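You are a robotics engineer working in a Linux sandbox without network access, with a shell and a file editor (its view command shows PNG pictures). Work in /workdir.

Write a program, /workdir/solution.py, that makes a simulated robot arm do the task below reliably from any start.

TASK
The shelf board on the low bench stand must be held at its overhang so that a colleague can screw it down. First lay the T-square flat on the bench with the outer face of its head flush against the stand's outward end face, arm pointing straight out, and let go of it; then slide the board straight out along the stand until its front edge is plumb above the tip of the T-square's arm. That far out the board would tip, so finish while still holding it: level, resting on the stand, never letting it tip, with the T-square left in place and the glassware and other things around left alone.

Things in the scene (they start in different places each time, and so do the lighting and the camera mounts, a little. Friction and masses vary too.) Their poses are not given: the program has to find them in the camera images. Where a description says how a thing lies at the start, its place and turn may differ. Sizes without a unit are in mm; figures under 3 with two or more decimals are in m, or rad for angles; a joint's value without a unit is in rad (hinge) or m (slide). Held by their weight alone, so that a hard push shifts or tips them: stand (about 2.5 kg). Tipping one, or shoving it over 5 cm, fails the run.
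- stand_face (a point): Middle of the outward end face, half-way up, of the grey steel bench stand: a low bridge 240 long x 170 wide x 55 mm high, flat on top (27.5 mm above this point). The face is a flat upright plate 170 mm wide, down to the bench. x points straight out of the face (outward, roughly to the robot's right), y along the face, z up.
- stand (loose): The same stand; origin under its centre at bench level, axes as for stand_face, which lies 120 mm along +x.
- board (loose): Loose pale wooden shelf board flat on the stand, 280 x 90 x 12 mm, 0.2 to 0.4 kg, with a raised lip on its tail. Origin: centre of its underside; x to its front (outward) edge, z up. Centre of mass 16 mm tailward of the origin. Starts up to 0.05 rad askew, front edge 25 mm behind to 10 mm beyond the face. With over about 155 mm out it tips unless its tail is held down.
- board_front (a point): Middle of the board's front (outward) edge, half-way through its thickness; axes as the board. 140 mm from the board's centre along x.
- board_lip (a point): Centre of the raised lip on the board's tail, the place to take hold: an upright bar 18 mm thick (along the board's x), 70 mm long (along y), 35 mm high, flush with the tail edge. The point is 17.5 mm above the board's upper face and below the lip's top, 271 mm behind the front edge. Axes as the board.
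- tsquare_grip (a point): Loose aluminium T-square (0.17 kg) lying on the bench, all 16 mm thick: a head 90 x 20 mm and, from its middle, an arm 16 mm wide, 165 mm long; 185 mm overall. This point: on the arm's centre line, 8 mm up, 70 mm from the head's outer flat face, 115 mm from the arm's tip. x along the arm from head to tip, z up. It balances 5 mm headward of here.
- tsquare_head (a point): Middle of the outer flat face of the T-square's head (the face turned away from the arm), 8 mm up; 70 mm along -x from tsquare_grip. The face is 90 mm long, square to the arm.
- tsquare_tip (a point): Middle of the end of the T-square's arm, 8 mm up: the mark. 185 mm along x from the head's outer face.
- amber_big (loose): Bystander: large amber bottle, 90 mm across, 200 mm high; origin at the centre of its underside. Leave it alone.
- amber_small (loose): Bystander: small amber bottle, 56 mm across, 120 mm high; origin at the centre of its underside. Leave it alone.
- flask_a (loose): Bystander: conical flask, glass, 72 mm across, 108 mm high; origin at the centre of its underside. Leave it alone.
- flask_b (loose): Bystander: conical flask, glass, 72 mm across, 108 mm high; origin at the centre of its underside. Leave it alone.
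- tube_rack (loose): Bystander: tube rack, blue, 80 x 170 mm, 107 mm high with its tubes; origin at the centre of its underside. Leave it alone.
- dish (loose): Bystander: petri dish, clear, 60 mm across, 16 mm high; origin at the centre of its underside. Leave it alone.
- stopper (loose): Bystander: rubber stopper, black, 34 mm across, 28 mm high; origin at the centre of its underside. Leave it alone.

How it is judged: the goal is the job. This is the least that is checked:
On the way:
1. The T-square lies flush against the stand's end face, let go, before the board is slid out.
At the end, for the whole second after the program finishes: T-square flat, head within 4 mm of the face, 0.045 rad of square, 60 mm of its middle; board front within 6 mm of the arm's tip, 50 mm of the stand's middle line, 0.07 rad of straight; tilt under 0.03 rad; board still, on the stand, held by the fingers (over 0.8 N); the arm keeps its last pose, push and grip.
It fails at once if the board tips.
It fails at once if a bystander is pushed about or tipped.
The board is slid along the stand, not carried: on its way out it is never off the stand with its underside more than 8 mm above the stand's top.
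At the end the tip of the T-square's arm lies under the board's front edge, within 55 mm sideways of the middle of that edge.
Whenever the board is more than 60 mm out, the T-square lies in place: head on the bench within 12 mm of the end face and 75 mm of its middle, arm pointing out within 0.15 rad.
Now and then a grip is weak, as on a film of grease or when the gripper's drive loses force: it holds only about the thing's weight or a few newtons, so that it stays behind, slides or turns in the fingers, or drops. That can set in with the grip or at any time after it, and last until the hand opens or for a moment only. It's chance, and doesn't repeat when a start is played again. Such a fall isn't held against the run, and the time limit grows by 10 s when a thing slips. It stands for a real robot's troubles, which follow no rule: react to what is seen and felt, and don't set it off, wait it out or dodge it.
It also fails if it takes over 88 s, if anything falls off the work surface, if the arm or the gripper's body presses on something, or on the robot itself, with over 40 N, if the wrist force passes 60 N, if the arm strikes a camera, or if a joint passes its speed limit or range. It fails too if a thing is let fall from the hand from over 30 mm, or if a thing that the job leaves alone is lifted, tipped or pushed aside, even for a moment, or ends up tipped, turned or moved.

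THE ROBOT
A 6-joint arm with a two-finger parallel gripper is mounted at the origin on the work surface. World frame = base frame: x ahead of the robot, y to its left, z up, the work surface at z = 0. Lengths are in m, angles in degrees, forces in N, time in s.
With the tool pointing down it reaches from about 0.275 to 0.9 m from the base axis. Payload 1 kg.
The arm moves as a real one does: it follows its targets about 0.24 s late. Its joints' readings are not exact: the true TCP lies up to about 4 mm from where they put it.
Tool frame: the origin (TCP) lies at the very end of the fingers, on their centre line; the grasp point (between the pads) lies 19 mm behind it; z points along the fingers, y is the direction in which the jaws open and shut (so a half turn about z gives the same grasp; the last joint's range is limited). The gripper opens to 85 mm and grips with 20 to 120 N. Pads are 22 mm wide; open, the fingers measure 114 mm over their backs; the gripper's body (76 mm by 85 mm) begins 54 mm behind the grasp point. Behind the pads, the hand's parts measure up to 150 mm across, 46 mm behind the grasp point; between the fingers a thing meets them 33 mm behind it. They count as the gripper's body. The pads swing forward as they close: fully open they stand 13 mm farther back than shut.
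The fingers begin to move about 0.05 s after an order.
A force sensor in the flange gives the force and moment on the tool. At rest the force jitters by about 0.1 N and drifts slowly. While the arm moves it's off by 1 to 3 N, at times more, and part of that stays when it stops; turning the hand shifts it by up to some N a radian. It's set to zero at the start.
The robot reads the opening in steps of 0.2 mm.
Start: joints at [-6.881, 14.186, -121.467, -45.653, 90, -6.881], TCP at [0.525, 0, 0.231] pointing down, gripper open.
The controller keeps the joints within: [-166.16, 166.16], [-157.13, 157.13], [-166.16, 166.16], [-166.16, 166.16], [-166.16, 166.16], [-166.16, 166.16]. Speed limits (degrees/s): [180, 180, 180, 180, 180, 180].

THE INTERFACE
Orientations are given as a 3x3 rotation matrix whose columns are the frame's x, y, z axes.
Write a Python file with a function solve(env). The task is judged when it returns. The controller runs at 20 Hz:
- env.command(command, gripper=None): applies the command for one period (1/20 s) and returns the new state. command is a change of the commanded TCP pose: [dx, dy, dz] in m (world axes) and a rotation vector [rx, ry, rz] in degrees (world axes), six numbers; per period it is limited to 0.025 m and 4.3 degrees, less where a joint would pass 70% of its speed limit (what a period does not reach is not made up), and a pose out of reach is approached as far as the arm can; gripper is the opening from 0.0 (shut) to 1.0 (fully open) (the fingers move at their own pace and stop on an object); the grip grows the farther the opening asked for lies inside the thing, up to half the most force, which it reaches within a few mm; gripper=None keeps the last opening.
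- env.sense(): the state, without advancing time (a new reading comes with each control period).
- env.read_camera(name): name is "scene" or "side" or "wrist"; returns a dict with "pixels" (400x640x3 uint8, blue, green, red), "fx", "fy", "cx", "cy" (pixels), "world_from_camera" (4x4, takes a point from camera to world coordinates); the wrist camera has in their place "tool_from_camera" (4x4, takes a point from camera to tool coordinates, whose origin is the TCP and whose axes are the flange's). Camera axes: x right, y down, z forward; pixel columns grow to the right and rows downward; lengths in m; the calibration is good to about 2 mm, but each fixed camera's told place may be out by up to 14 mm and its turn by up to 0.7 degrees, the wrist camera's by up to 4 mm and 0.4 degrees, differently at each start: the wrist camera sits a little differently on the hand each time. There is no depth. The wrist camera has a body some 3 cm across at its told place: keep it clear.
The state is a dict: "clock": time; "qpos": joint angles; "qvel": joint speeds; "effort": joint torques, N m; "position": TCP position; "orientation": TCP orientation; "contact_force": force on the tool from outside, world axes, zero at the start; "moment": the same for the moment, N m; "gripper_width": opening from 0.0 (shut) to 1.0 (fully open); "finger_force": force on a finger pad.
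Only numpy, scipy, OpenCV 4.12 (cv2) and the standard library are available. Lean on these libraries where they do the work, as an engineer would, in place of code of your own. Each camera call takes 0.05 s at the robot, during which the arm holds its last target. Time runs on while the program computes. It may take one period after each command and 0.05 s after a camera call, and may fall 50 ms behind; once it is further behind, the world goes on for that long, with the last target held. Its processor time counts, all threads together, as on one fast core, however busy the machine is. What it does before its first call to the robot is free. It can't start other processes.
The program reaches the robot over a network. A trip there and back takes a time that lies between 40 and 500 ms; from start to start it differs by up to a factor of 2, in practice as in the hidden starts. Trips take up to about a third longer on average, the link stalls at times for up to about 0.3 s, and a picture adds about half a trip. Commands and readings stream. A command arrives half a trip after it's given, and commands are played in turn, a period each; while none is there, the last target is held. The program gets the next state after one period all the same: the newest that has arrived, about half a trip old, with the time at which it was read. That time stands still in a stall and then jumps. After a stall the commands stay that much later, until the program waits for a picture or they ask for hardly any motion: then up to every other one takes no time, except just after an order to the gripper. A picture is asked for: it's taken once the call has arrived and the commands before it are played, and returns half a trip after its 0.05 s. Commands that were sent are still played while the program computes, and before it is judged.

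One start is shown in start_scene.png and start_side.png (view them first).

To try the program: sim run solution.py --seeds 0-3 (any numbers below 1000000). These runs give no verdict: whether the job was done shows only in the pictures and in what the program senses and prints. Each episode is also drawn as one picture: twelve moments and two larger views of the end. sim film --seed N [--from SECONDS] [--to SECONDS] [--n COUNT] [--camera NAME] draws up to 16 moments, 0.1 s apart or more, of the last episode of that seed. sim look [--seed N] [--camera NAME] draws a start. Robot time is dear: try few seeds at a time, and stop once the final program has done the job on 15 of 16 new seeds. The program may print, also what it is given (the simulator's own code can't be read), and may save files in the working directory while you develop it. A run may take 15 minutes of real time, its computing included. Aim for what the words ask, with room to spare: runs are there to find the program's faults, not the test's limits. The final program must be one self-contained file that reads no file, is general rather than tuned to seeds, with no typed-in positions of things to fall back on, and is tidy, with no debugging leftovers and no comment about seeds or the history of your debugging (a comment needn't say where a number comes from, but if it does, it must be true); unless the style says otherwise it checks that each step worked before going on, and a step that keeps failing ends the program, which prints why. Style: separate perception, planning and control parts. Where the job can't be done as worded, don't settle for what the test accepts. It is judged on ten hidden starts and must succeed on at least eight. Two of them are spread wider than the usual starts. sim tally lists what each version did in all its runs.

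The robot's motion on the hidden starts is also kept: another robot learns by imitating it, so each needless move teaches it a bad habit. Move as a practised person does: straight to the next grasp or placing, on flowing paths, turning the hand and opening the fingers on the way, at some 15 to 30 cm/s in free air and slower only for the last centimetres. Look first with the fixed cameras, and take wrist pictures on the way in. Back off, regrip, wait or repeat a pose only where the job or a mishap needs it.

```bash
cd /workdir; ls -la; sim --help; nproc; python3 -V
```

View /workdir/start_scene.png

View /workdir/start_side.png

```text
total 692
drwxr-xr-x  3 agent agent   4096 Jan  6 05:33 .
drwxr-xr-x 23 root  root    4096 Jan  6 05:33 ..
drwxr-xr-x  2 agent agent   4096 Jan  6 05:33 pics
-rw-r--r--  1 agent agent 327990 Jan  1  1970 start_scene.png
-rw-r--r--  1 agent agent 362009 Jan  1  1970 start_side.png
usage: sim [-h] {run,look,film,tally} ...

positional arguments:
  {run,look,film,tally}

options:
  -h, --help            show this help message and exit
4
Python 3.13.15
```

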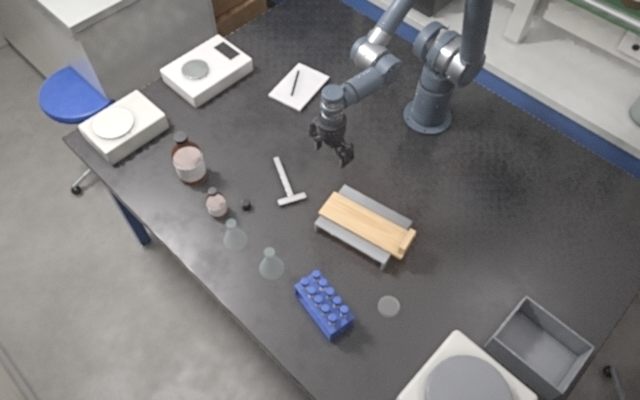

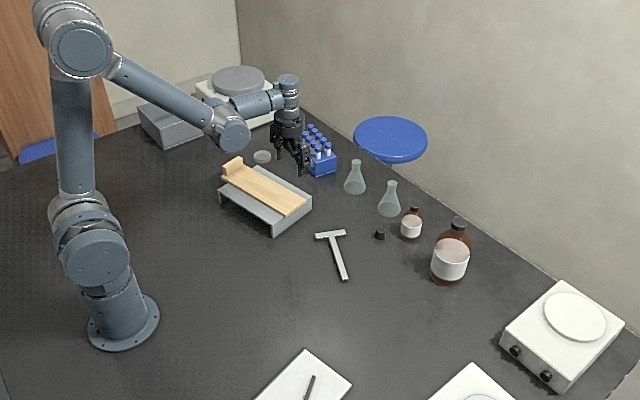

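```bash
cd /workdir; for c in run look film tally; do sim $c --help; done; ls pics; for s in 1 2 3; do sim look --seed $s; done; ls pics; python3 -c "import cv2,scipy,matplotlib;print(cv2.__version__,scipy.__version__)"
```

```text
usage: sim run [-h] [--seeds SEEDS] [--film] program

positional arguments:
  program

options:
  -h, --help     show this help message and exit
  --seeds SEEDS
  --film
usage: sim look [-h] [--seed SEED] [--camera CAMERA]

options:
  -h, --help       show this help message and exit
  --seed SEED
  --camera CAMERA
usage: sim film [-h] [--seed SEED] [--from START] [--to STOP] [--n N]
                [--camera CAMERA]

options:
  -h, --help       show this help message and exit
  --seed SEED
  --from START
  --to STOP
  --n N
  --camera CAMERA
usage: sim tally [-h] [program]

positional arguments:
  program

options:
  -h, --help  show this help message and exit
picture: /workdir/pics/look_1.png
picture: /workdir/pics/look_2.png
picture: /workdir/pics/look_3.png
look_1.png
look_2.png
look_3.png
Traceback (most recent call last):
  File "<string>", line 1, in <module>
    import cv2,scipy,matplotlib;print(cv2.__version__,scipy.__version__)
    ^^^^^^^^^^^^^^^^^^^^^^^^^^^
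ModuleNotFoundError: No module named 'matplotlib'
```

View /workdir/pics/look_1.png

View /workdir/pics/look_2.png

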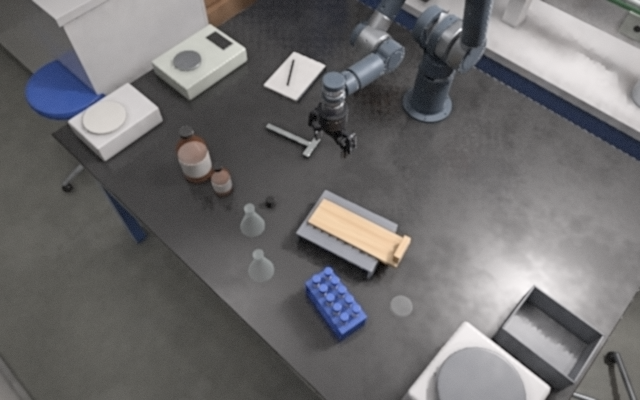

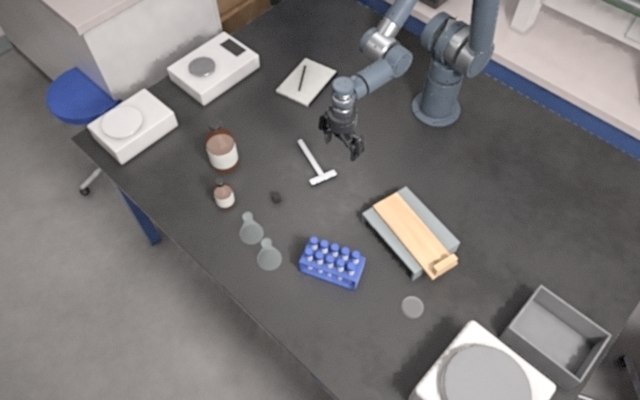

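```bash
cd /workdir; mkdir -p data; cat > probe.py <<'E'
import pickle,os,time,numpy as np
def solve(env):
    out={}
    s=env.sense(); print(s)
    for n in ("scene","side","wrist"):
        out[n]=env.read_camera(n); print(n,env.sense()["clock"],{k:v for k,v in out[n].items() if k!="pixels"})
    out["state"]=env.sense()
    pickle.dump(out,open("data/start_%d.pkl"%time.time_ns(),"wb"))
E
time sim run probe.py --seeds 0-1; ls data pics
```

```text
seed 0: ran (2.6 s)
  peaks (forces smoothed over 0.04 s; joint_speed as a share of its limit): {'wrist_N': 0.05, 'joint_speed': 0.0}
  printed:
    {'clock': 0.0, 'qpos': array([  -6.88101756,   14.18826848, -121.85451018,  -45.30994159,
             90.00109304,   -6.88143674]), 'qvel': array([ 0.06293857, -0.03887081, -0.24736487, -0.07543432, -0.24027093,
            0.00332748]), 'effort': array([-5.26087508e-02, -2.75760124e+01,  1.18629518e+01, -3.44426203e+00,
           -4.78068424e-03,  5.75612108e-03]), 'position': array([0.52049966, 0.00055836, 0.2273408 ]), 'orientation': array([[ 9.99919407e-01, -2.65411219e-06, -1.26956596e-02],
           [ 1.70419355e-05, -9.99998797e-01,  1.55129167e-03],
           [-1.26956484e-02, -1.55138301e-03, -9.99918204e-01]]), 'contact_force': array([0., 0., 0.]), 'moment': array([-3.67536797e-05, -5.17136016e-04,  3.12820954e-04]), 'finger_force': 0.0, 'gripper_width': 0.9991686182669789}
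    scene 0.2667 {'fx': 509.3730228610557, 'fy': 509.3730228610557, 'cx': 312.8915112686928, 'cy': 201.90469270689482, 'world_from_camera': array([[-0.6995213 ,  0.60236537, -0.38448136,  1.18113804],
           [ 0.71448709,  0.59959144, -0.36055278,  0.56379825],
           [ 0.01334722, -0.52692132, -0.84980926,  1.37839065],
           [ 0.        ,  0.        ,  0.        ,  1.        ]])}
    side 0.7167 {'fx': 498.17675303021645, 'fy': 498.17675303021645, 'cx': 320.22777957346244, 'cy': 199.68324910312026, 'world_from_camera': array([[ 7.73594043e-01, -4.09017616e-01,  4.84000875e-01,
            -9.60453731e-02],
           [-6.33681486e-01, -4.99538811e-01,  5.90684984e-01,
            -8.70253338e-01],
           [ 1.76657926e-04, -7.63652778e-01, -6.45627139e-01,
             1.01297582e+00],
           [ 0.00000000e+00,  0.00000000e+00,  0.00000000e+00,
             1.00000000e+00]])}
    wrist 1.1833 {'fx': 317.2549960107938, 'fy': 317.2549960107938, 'cx': 316.59085817231954, 'cy': 200.7454660430585, 'tool_from_camera': array([[-2.12703371e-04, -9.56774430e-01, -2.90830957e-01,
             7.43293494e-02],
           [ 9.99999974e-01, -2.29121956e-04,  2.24001715e-05,
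            -2.18343306e-02],
           [-8.80676690e-05, -2.90830944e-01,  9.56774453e-01,
            -1.42787725e-01],
           [ 0.00000000e+00,  0.00000000e+00,  0.00000000e+00,
             1.00000000e+00]])}
seed 1: ran (2.25 s)
  peaks (forces smoothed over 0.04 s; joint_speed as a share of its limit): {'wrist_N': 0.05, 'joint_speed': 0.0}
  printed:
    {'clock': 0.0, 'qpos': array([  -6.88091828,   14.18835946, -121.85464863,  -45.31004041,
             90.00112109,   -6.88117415]), 'qvel': array([-0.09107751,  0.06969979, -0.21451589,  0.00799032,  0.18830776,
            0.19766041]), 'effort': array([-4.94184696e-02, -2.75953040e+01,  1.18702331e+01, -3.44207723e+00,
            1.14762784e-02,  1.35714373e-02]), 'position': array([0.52049883, 0.00055948, 0.22733929]), 'orientation': array([[ 9.99919379e-01, -5.51378922e-06, -1.26978666e-02],
           [ 1.41948153e-05, -9.99998796e-01,  1.55202870e-03],
           [-1.26978599e-02, -1.55208382e-03, -9.99918174e-01]]), 'contact_force': array([0., 0., 0.]), 'moment': array([0.0059939 , 0.0039957 , 0.00225857]), 'finger_force': 0.0, 'gripper_width': 0.9991686182669789}
    scene 0.2083 {'fx': 509.3730228610557, 'fy': 509.3730228610557, 'cx': 312.8915112686928, 'cy': 201.90469270689482, 'world_from_camera': array([[-0.68177338,  0.6209423 , -0.38680191,  1.18739238],
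           [ 0.731535  ,  0.58332015, -0.35297896,  0.54472126],
           [ 0.00644978, -0.52361079, -0.85193318,  1.33235439],
           [ 0.        ,  0.        ,  0.        ,  1.        ]])}
    side 0.55 {'fx': 498.17675303021645, 'fy': 498.17675303021645, 'cx': 320.22777957346244, 'cy': 199.68324910312026, 'world_from_camera': array([[ 0.75587679, -0.44073443,  0.48415229, -0.09625549],
           [-0.65434739, -0.48380985,  0.5811691 , -0.85675603],
           [-0.02190359, -0.75609602, -0.65409406,  1.02835557],
           [ 0.        ,  0.        ,  0.        ,  1.        ]])}
    wrist 0.875 {'fx': 317.2549960107938, 'fy': 317.2549960107938, 'cx': 316.59085817231954, 'cy': 200.7454660430585, 'tool_from_camera': array([[-2.12703371e-04, -9.56774430e-01, -2.90830957e-01,
             7.43290652e-02],
           [ 9.99999974e-01, -2.29121956e-04,  2.24001715e-05,
            -2.18335014e-02],
           [-8.80676690e-05, -2.90830944e-01,  9.56774453e-01,
            -1.42783142e-01],
           [ 0.00000000e+00,  0.00000000e+00,  0.00000000e+00,
             1.00000000e+00]])}
2 run
data:
start_1799213674175204967.pkl
start_1799213674708724159.pkl

pics:
look_1.png
look_2.png
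look_3.png

real	0m2.584s
user	0m0.023s
sys	0m0.000s
```

```bash
cd /workdir; sed -i 's/; print(s)//; s/; print(n,.*//' probe.py; sim run probe.py --seeds 2-15 | grep -c ran; cat > mont.py <<'E'
import pickle,glob,cv2,numpy as np
fs=sorted(glob.glob("data/start_*.pkl"))
for n in ("scene","side","wrist"):
    ims=[pickle.load(open(f,"rb"))[n]["pixels"] for f in fs]
    m=np.vstack([np.hstack(ims[i:i+4]) for i in range(0,16,4)])
    cv2.imwrite(f"pics/m_{n}.png",cv2.resize(m,None,fx=.75,fy=.75,interpolation=cv2.INTER_AREA))
E
python3 mont.py
```

View /workdir/pics/m_scene.png

View /workdir/pics/m_side.png

View /workdir/pics/m_wrist.png

```text
14
```

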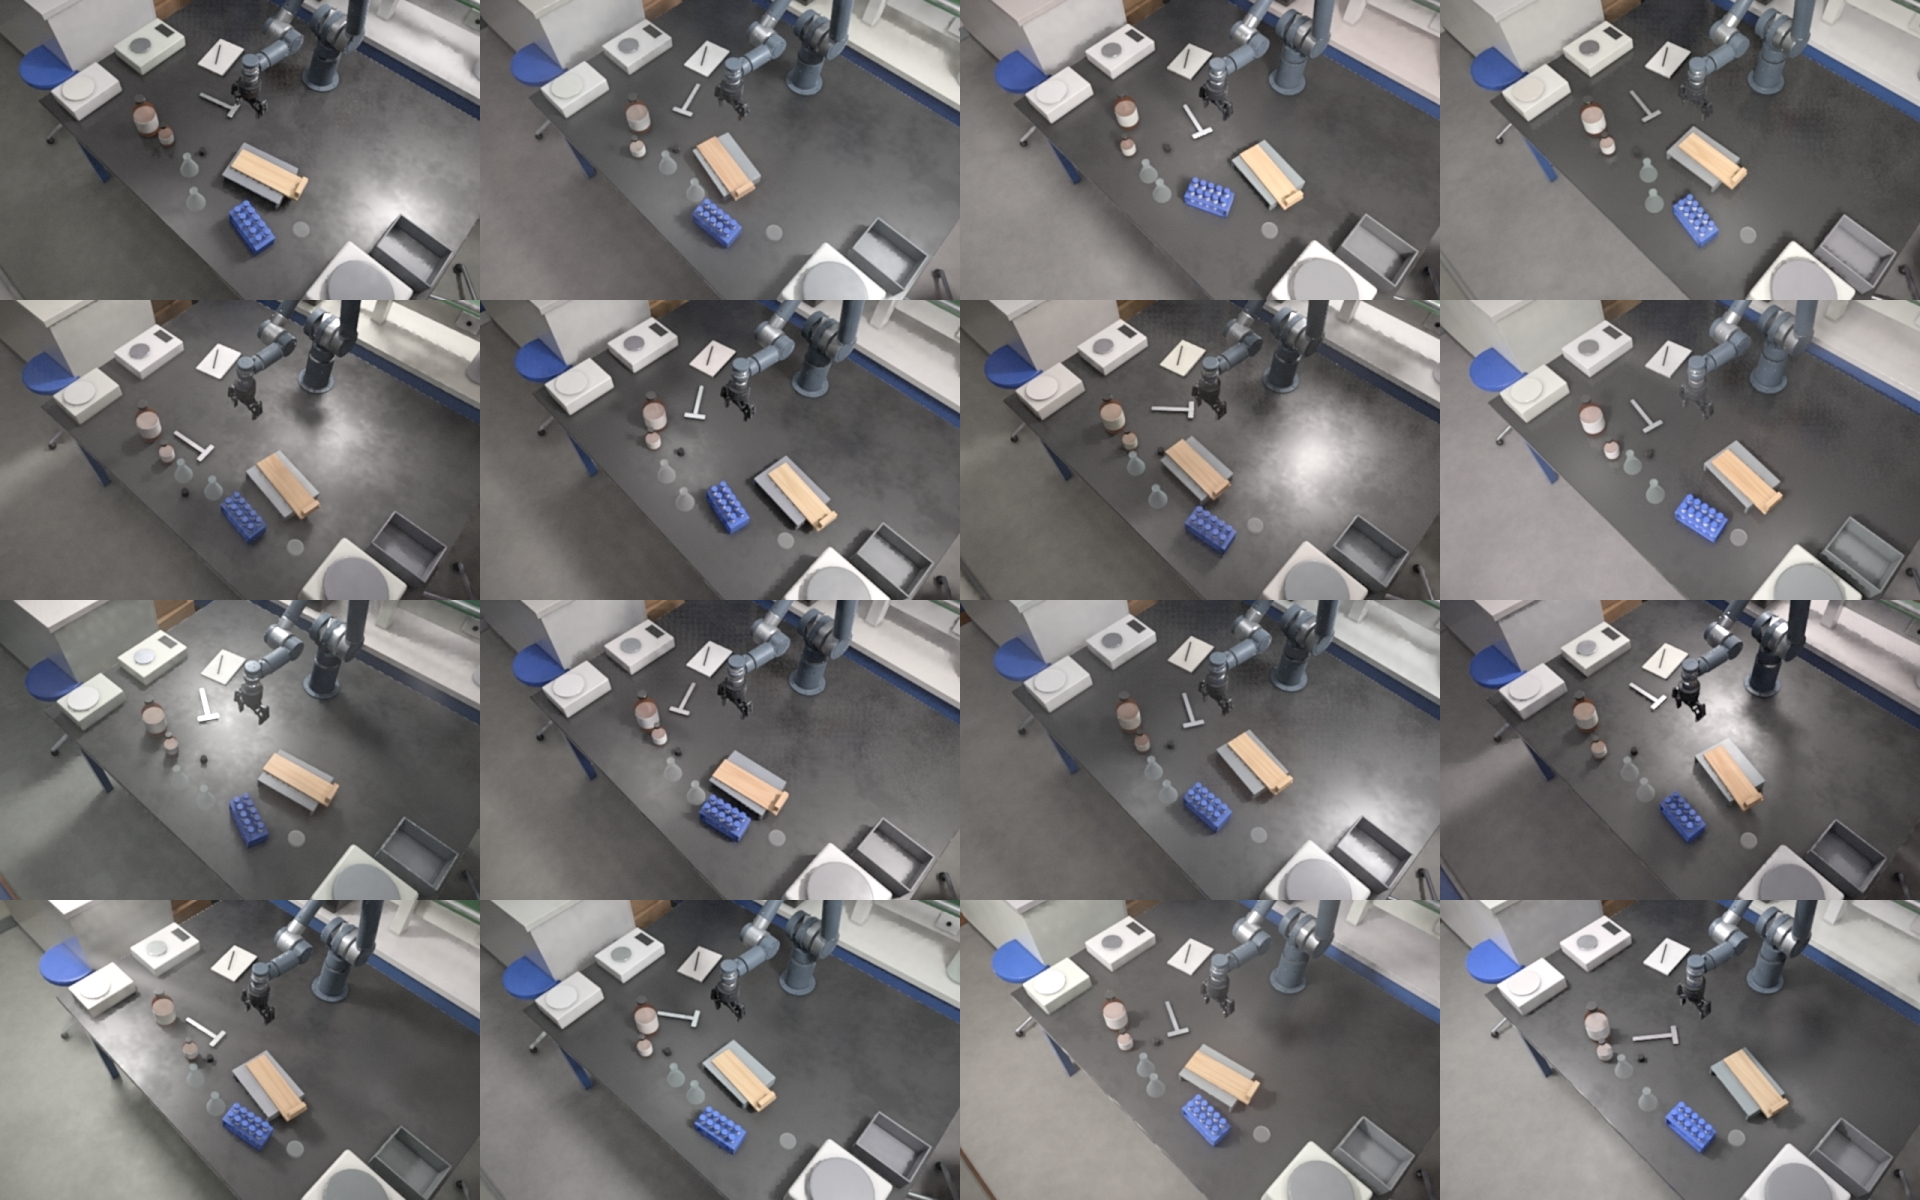

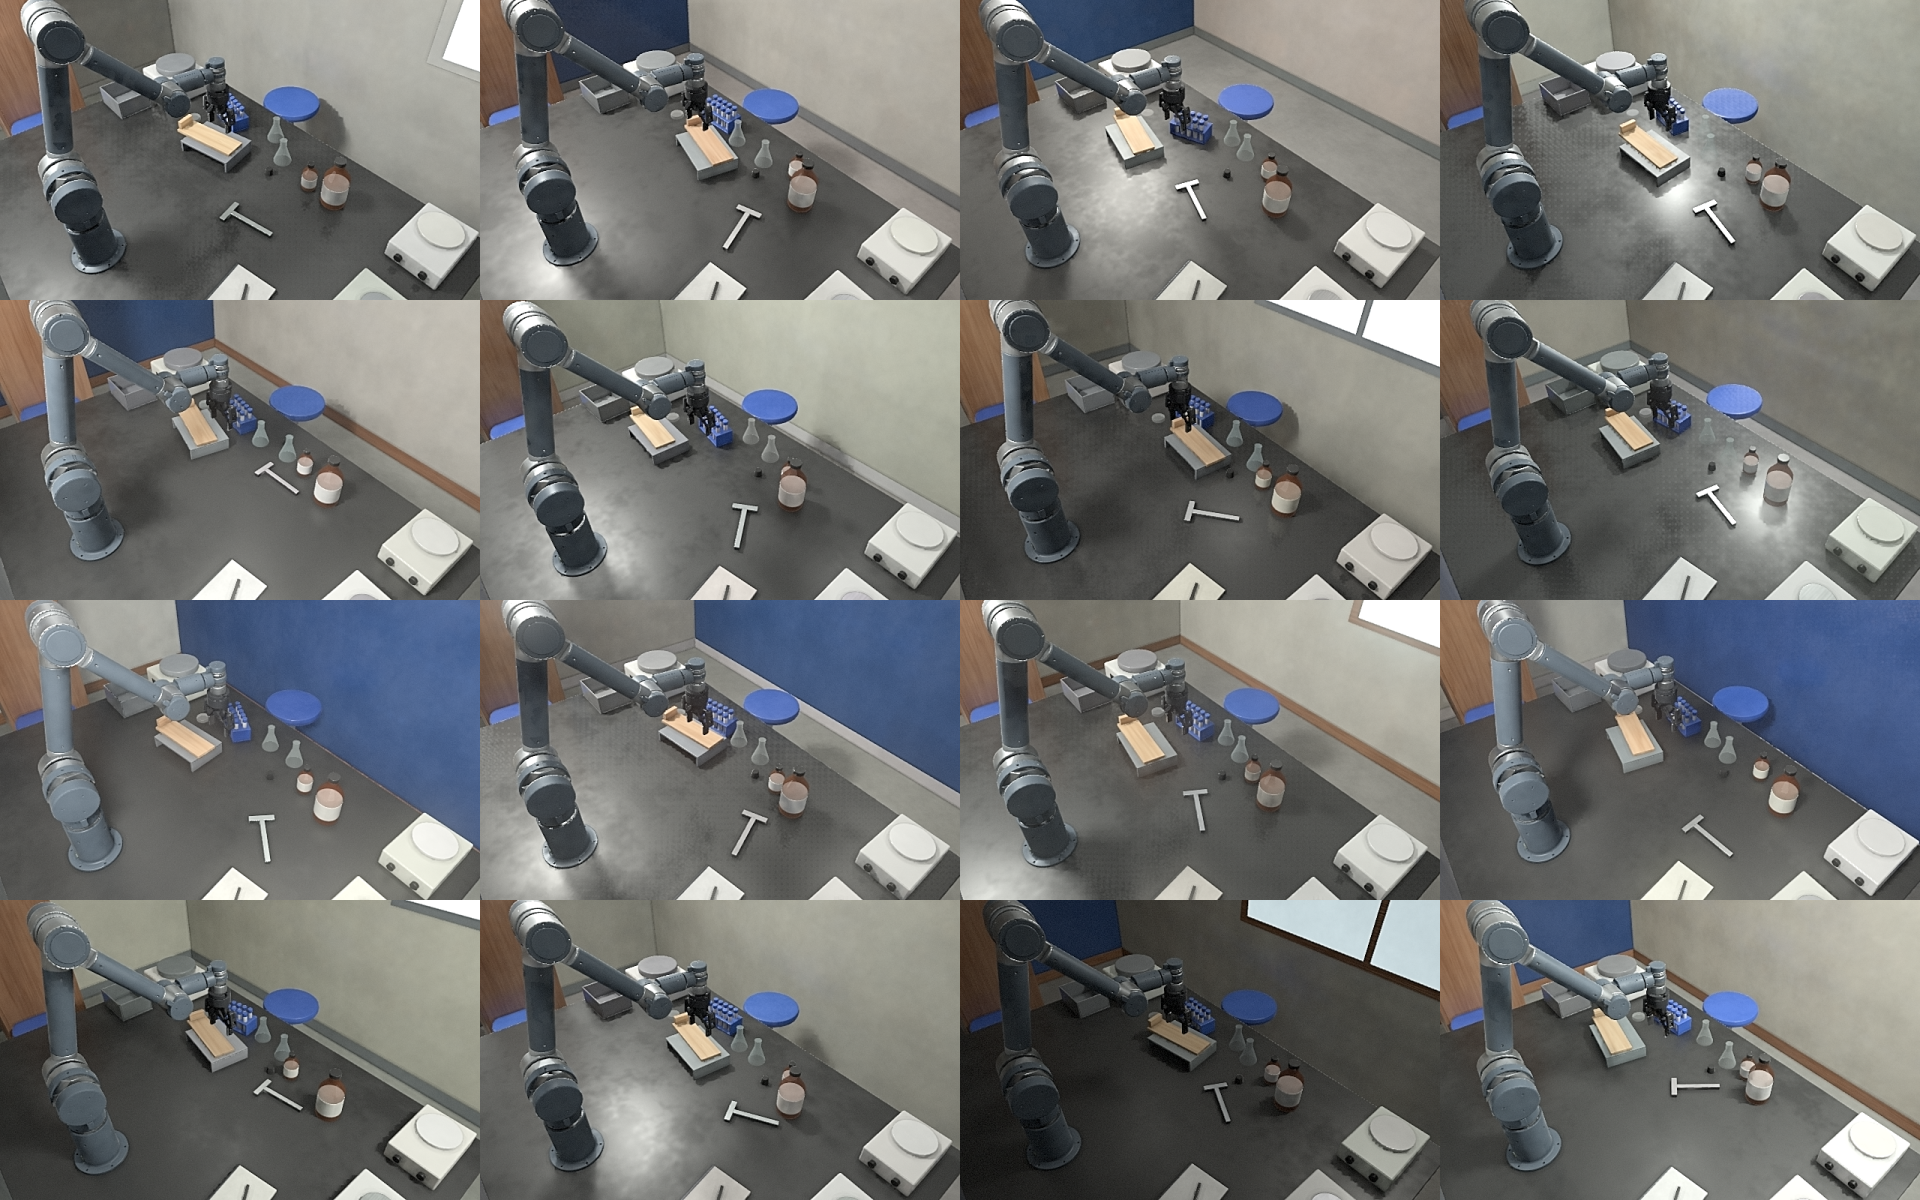

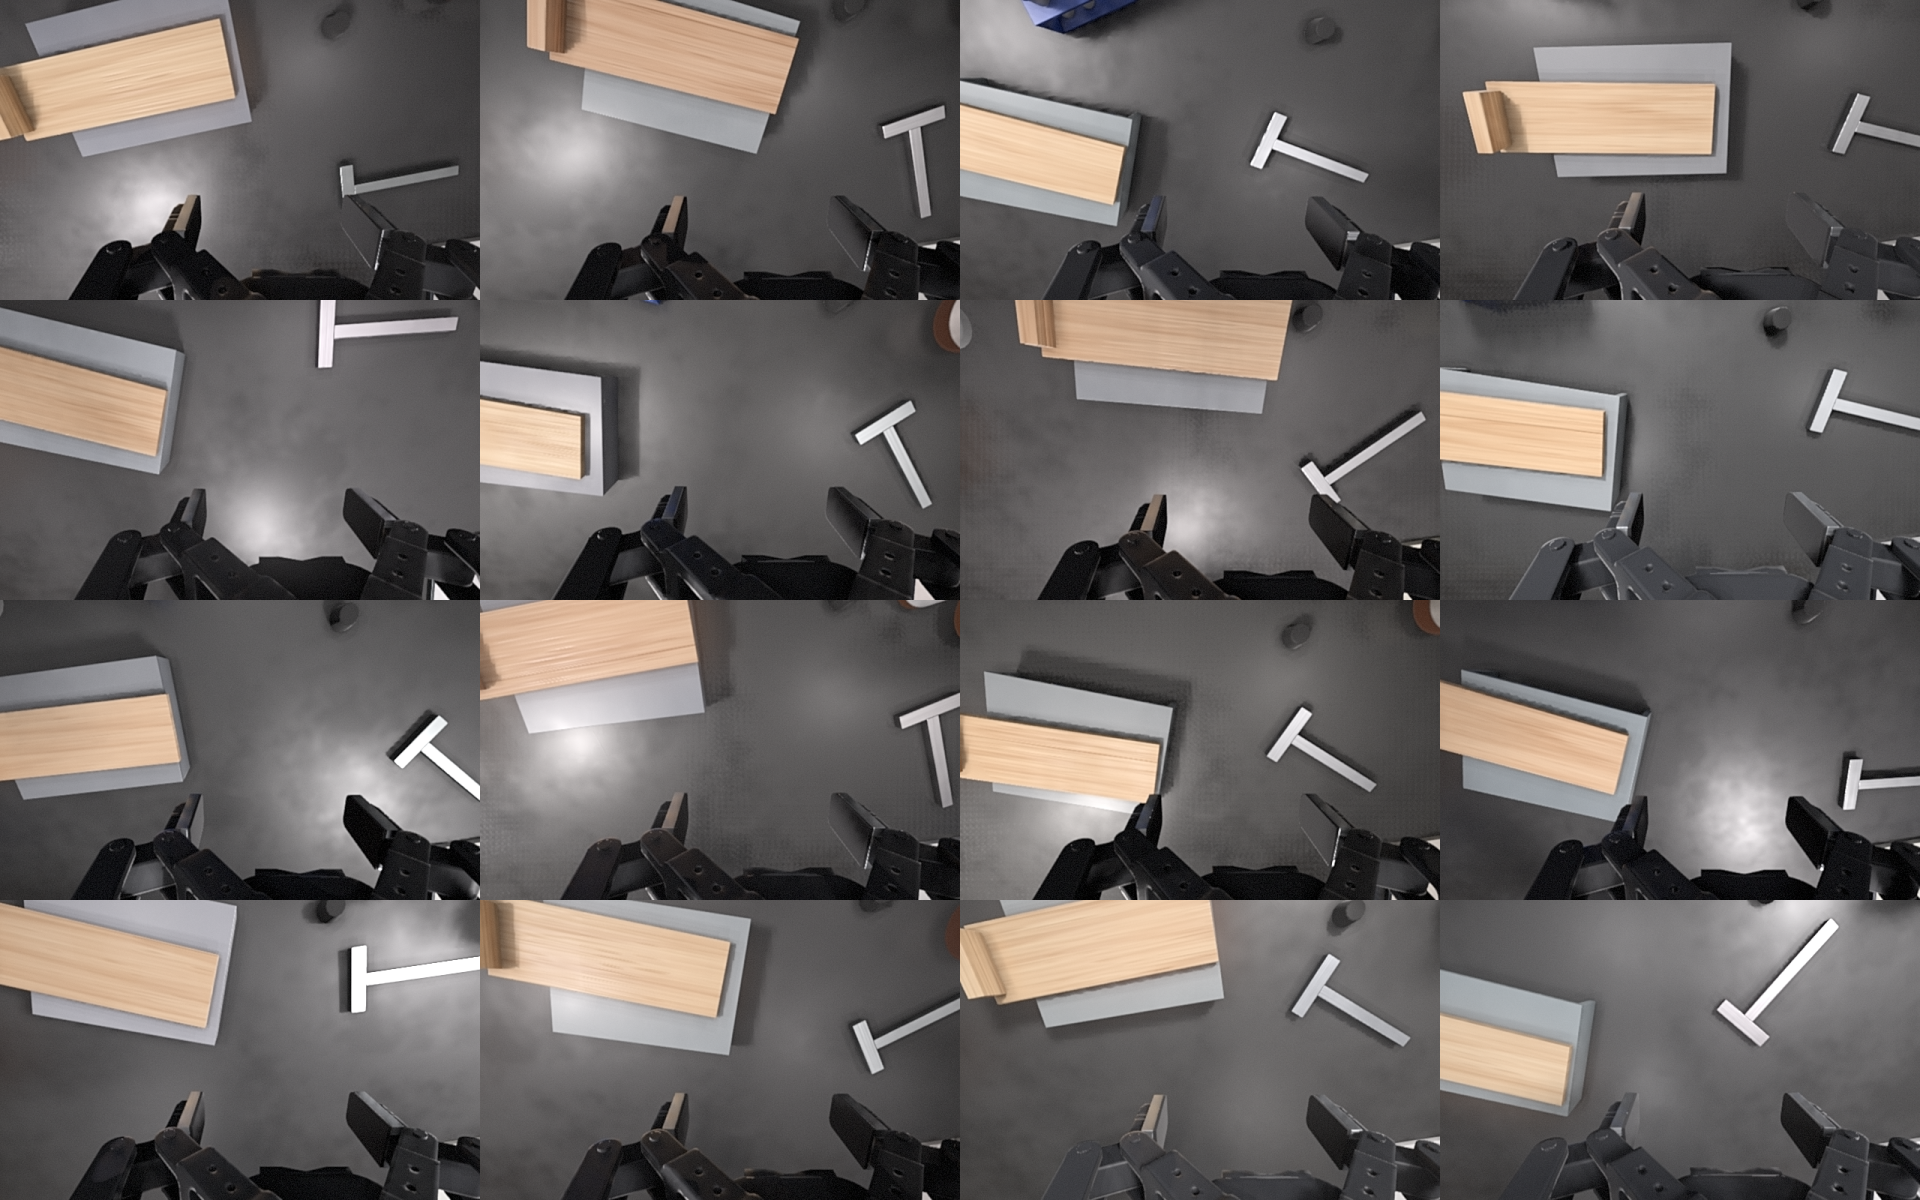

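```bash
cd /workdir; cat > top.py <<'E'
import pickle,glob,cv2,numpy as np
fs=sorted(glob.glob("data/start_*.pkl"))
D=[pickle.load(open(f,"rb")) for f in fs]
def top(c,z=0.0,res=.002):
    T=np.linalg.inv(c["world_from_camera"]);K=np.array([[c["fx"],0,c["cx"]],[0,c["fy"],c["cy"]],[0,0,1]])
    A=np.array([[0,-res,0.95],[-res,0,0.5],[0,0,z],[0,0,1]])
    im=cv2.warpPerspective(c["pixels"],K@T[:3]@A,(480,320),flags=cv2.INTER_LINEAR|cv2.WARP_INVERSE_MAP)
    for k in range(0,480,50): im[::4,k]=(0,255,0)
    for k in range(25,320,50): im[k,::4]=(0,255,0)
    return im
ims=[top(d["scene"]) for d in D]
cv2.imwrite("pics/t.png",np.vstack([np.hstack(ims[i:i+4]) for i in range(0,16,4)]))
z=lambda im:cv2.resize(im,None,fx=3,fy=3,interpolation=cv2.INTER_CUBIC)
cv2.imwrite("pics/z.png",np.vstack([np.hstack([z(D[i]["scene"]["pixels"][110:330,140:440]),z(D[i]["side"]["pixels"][110:330,210:510])]) for i in (3,8)]))
E
python3 top.py
```

View /workdir/pics/t.png

View /workdir/pics/z.png

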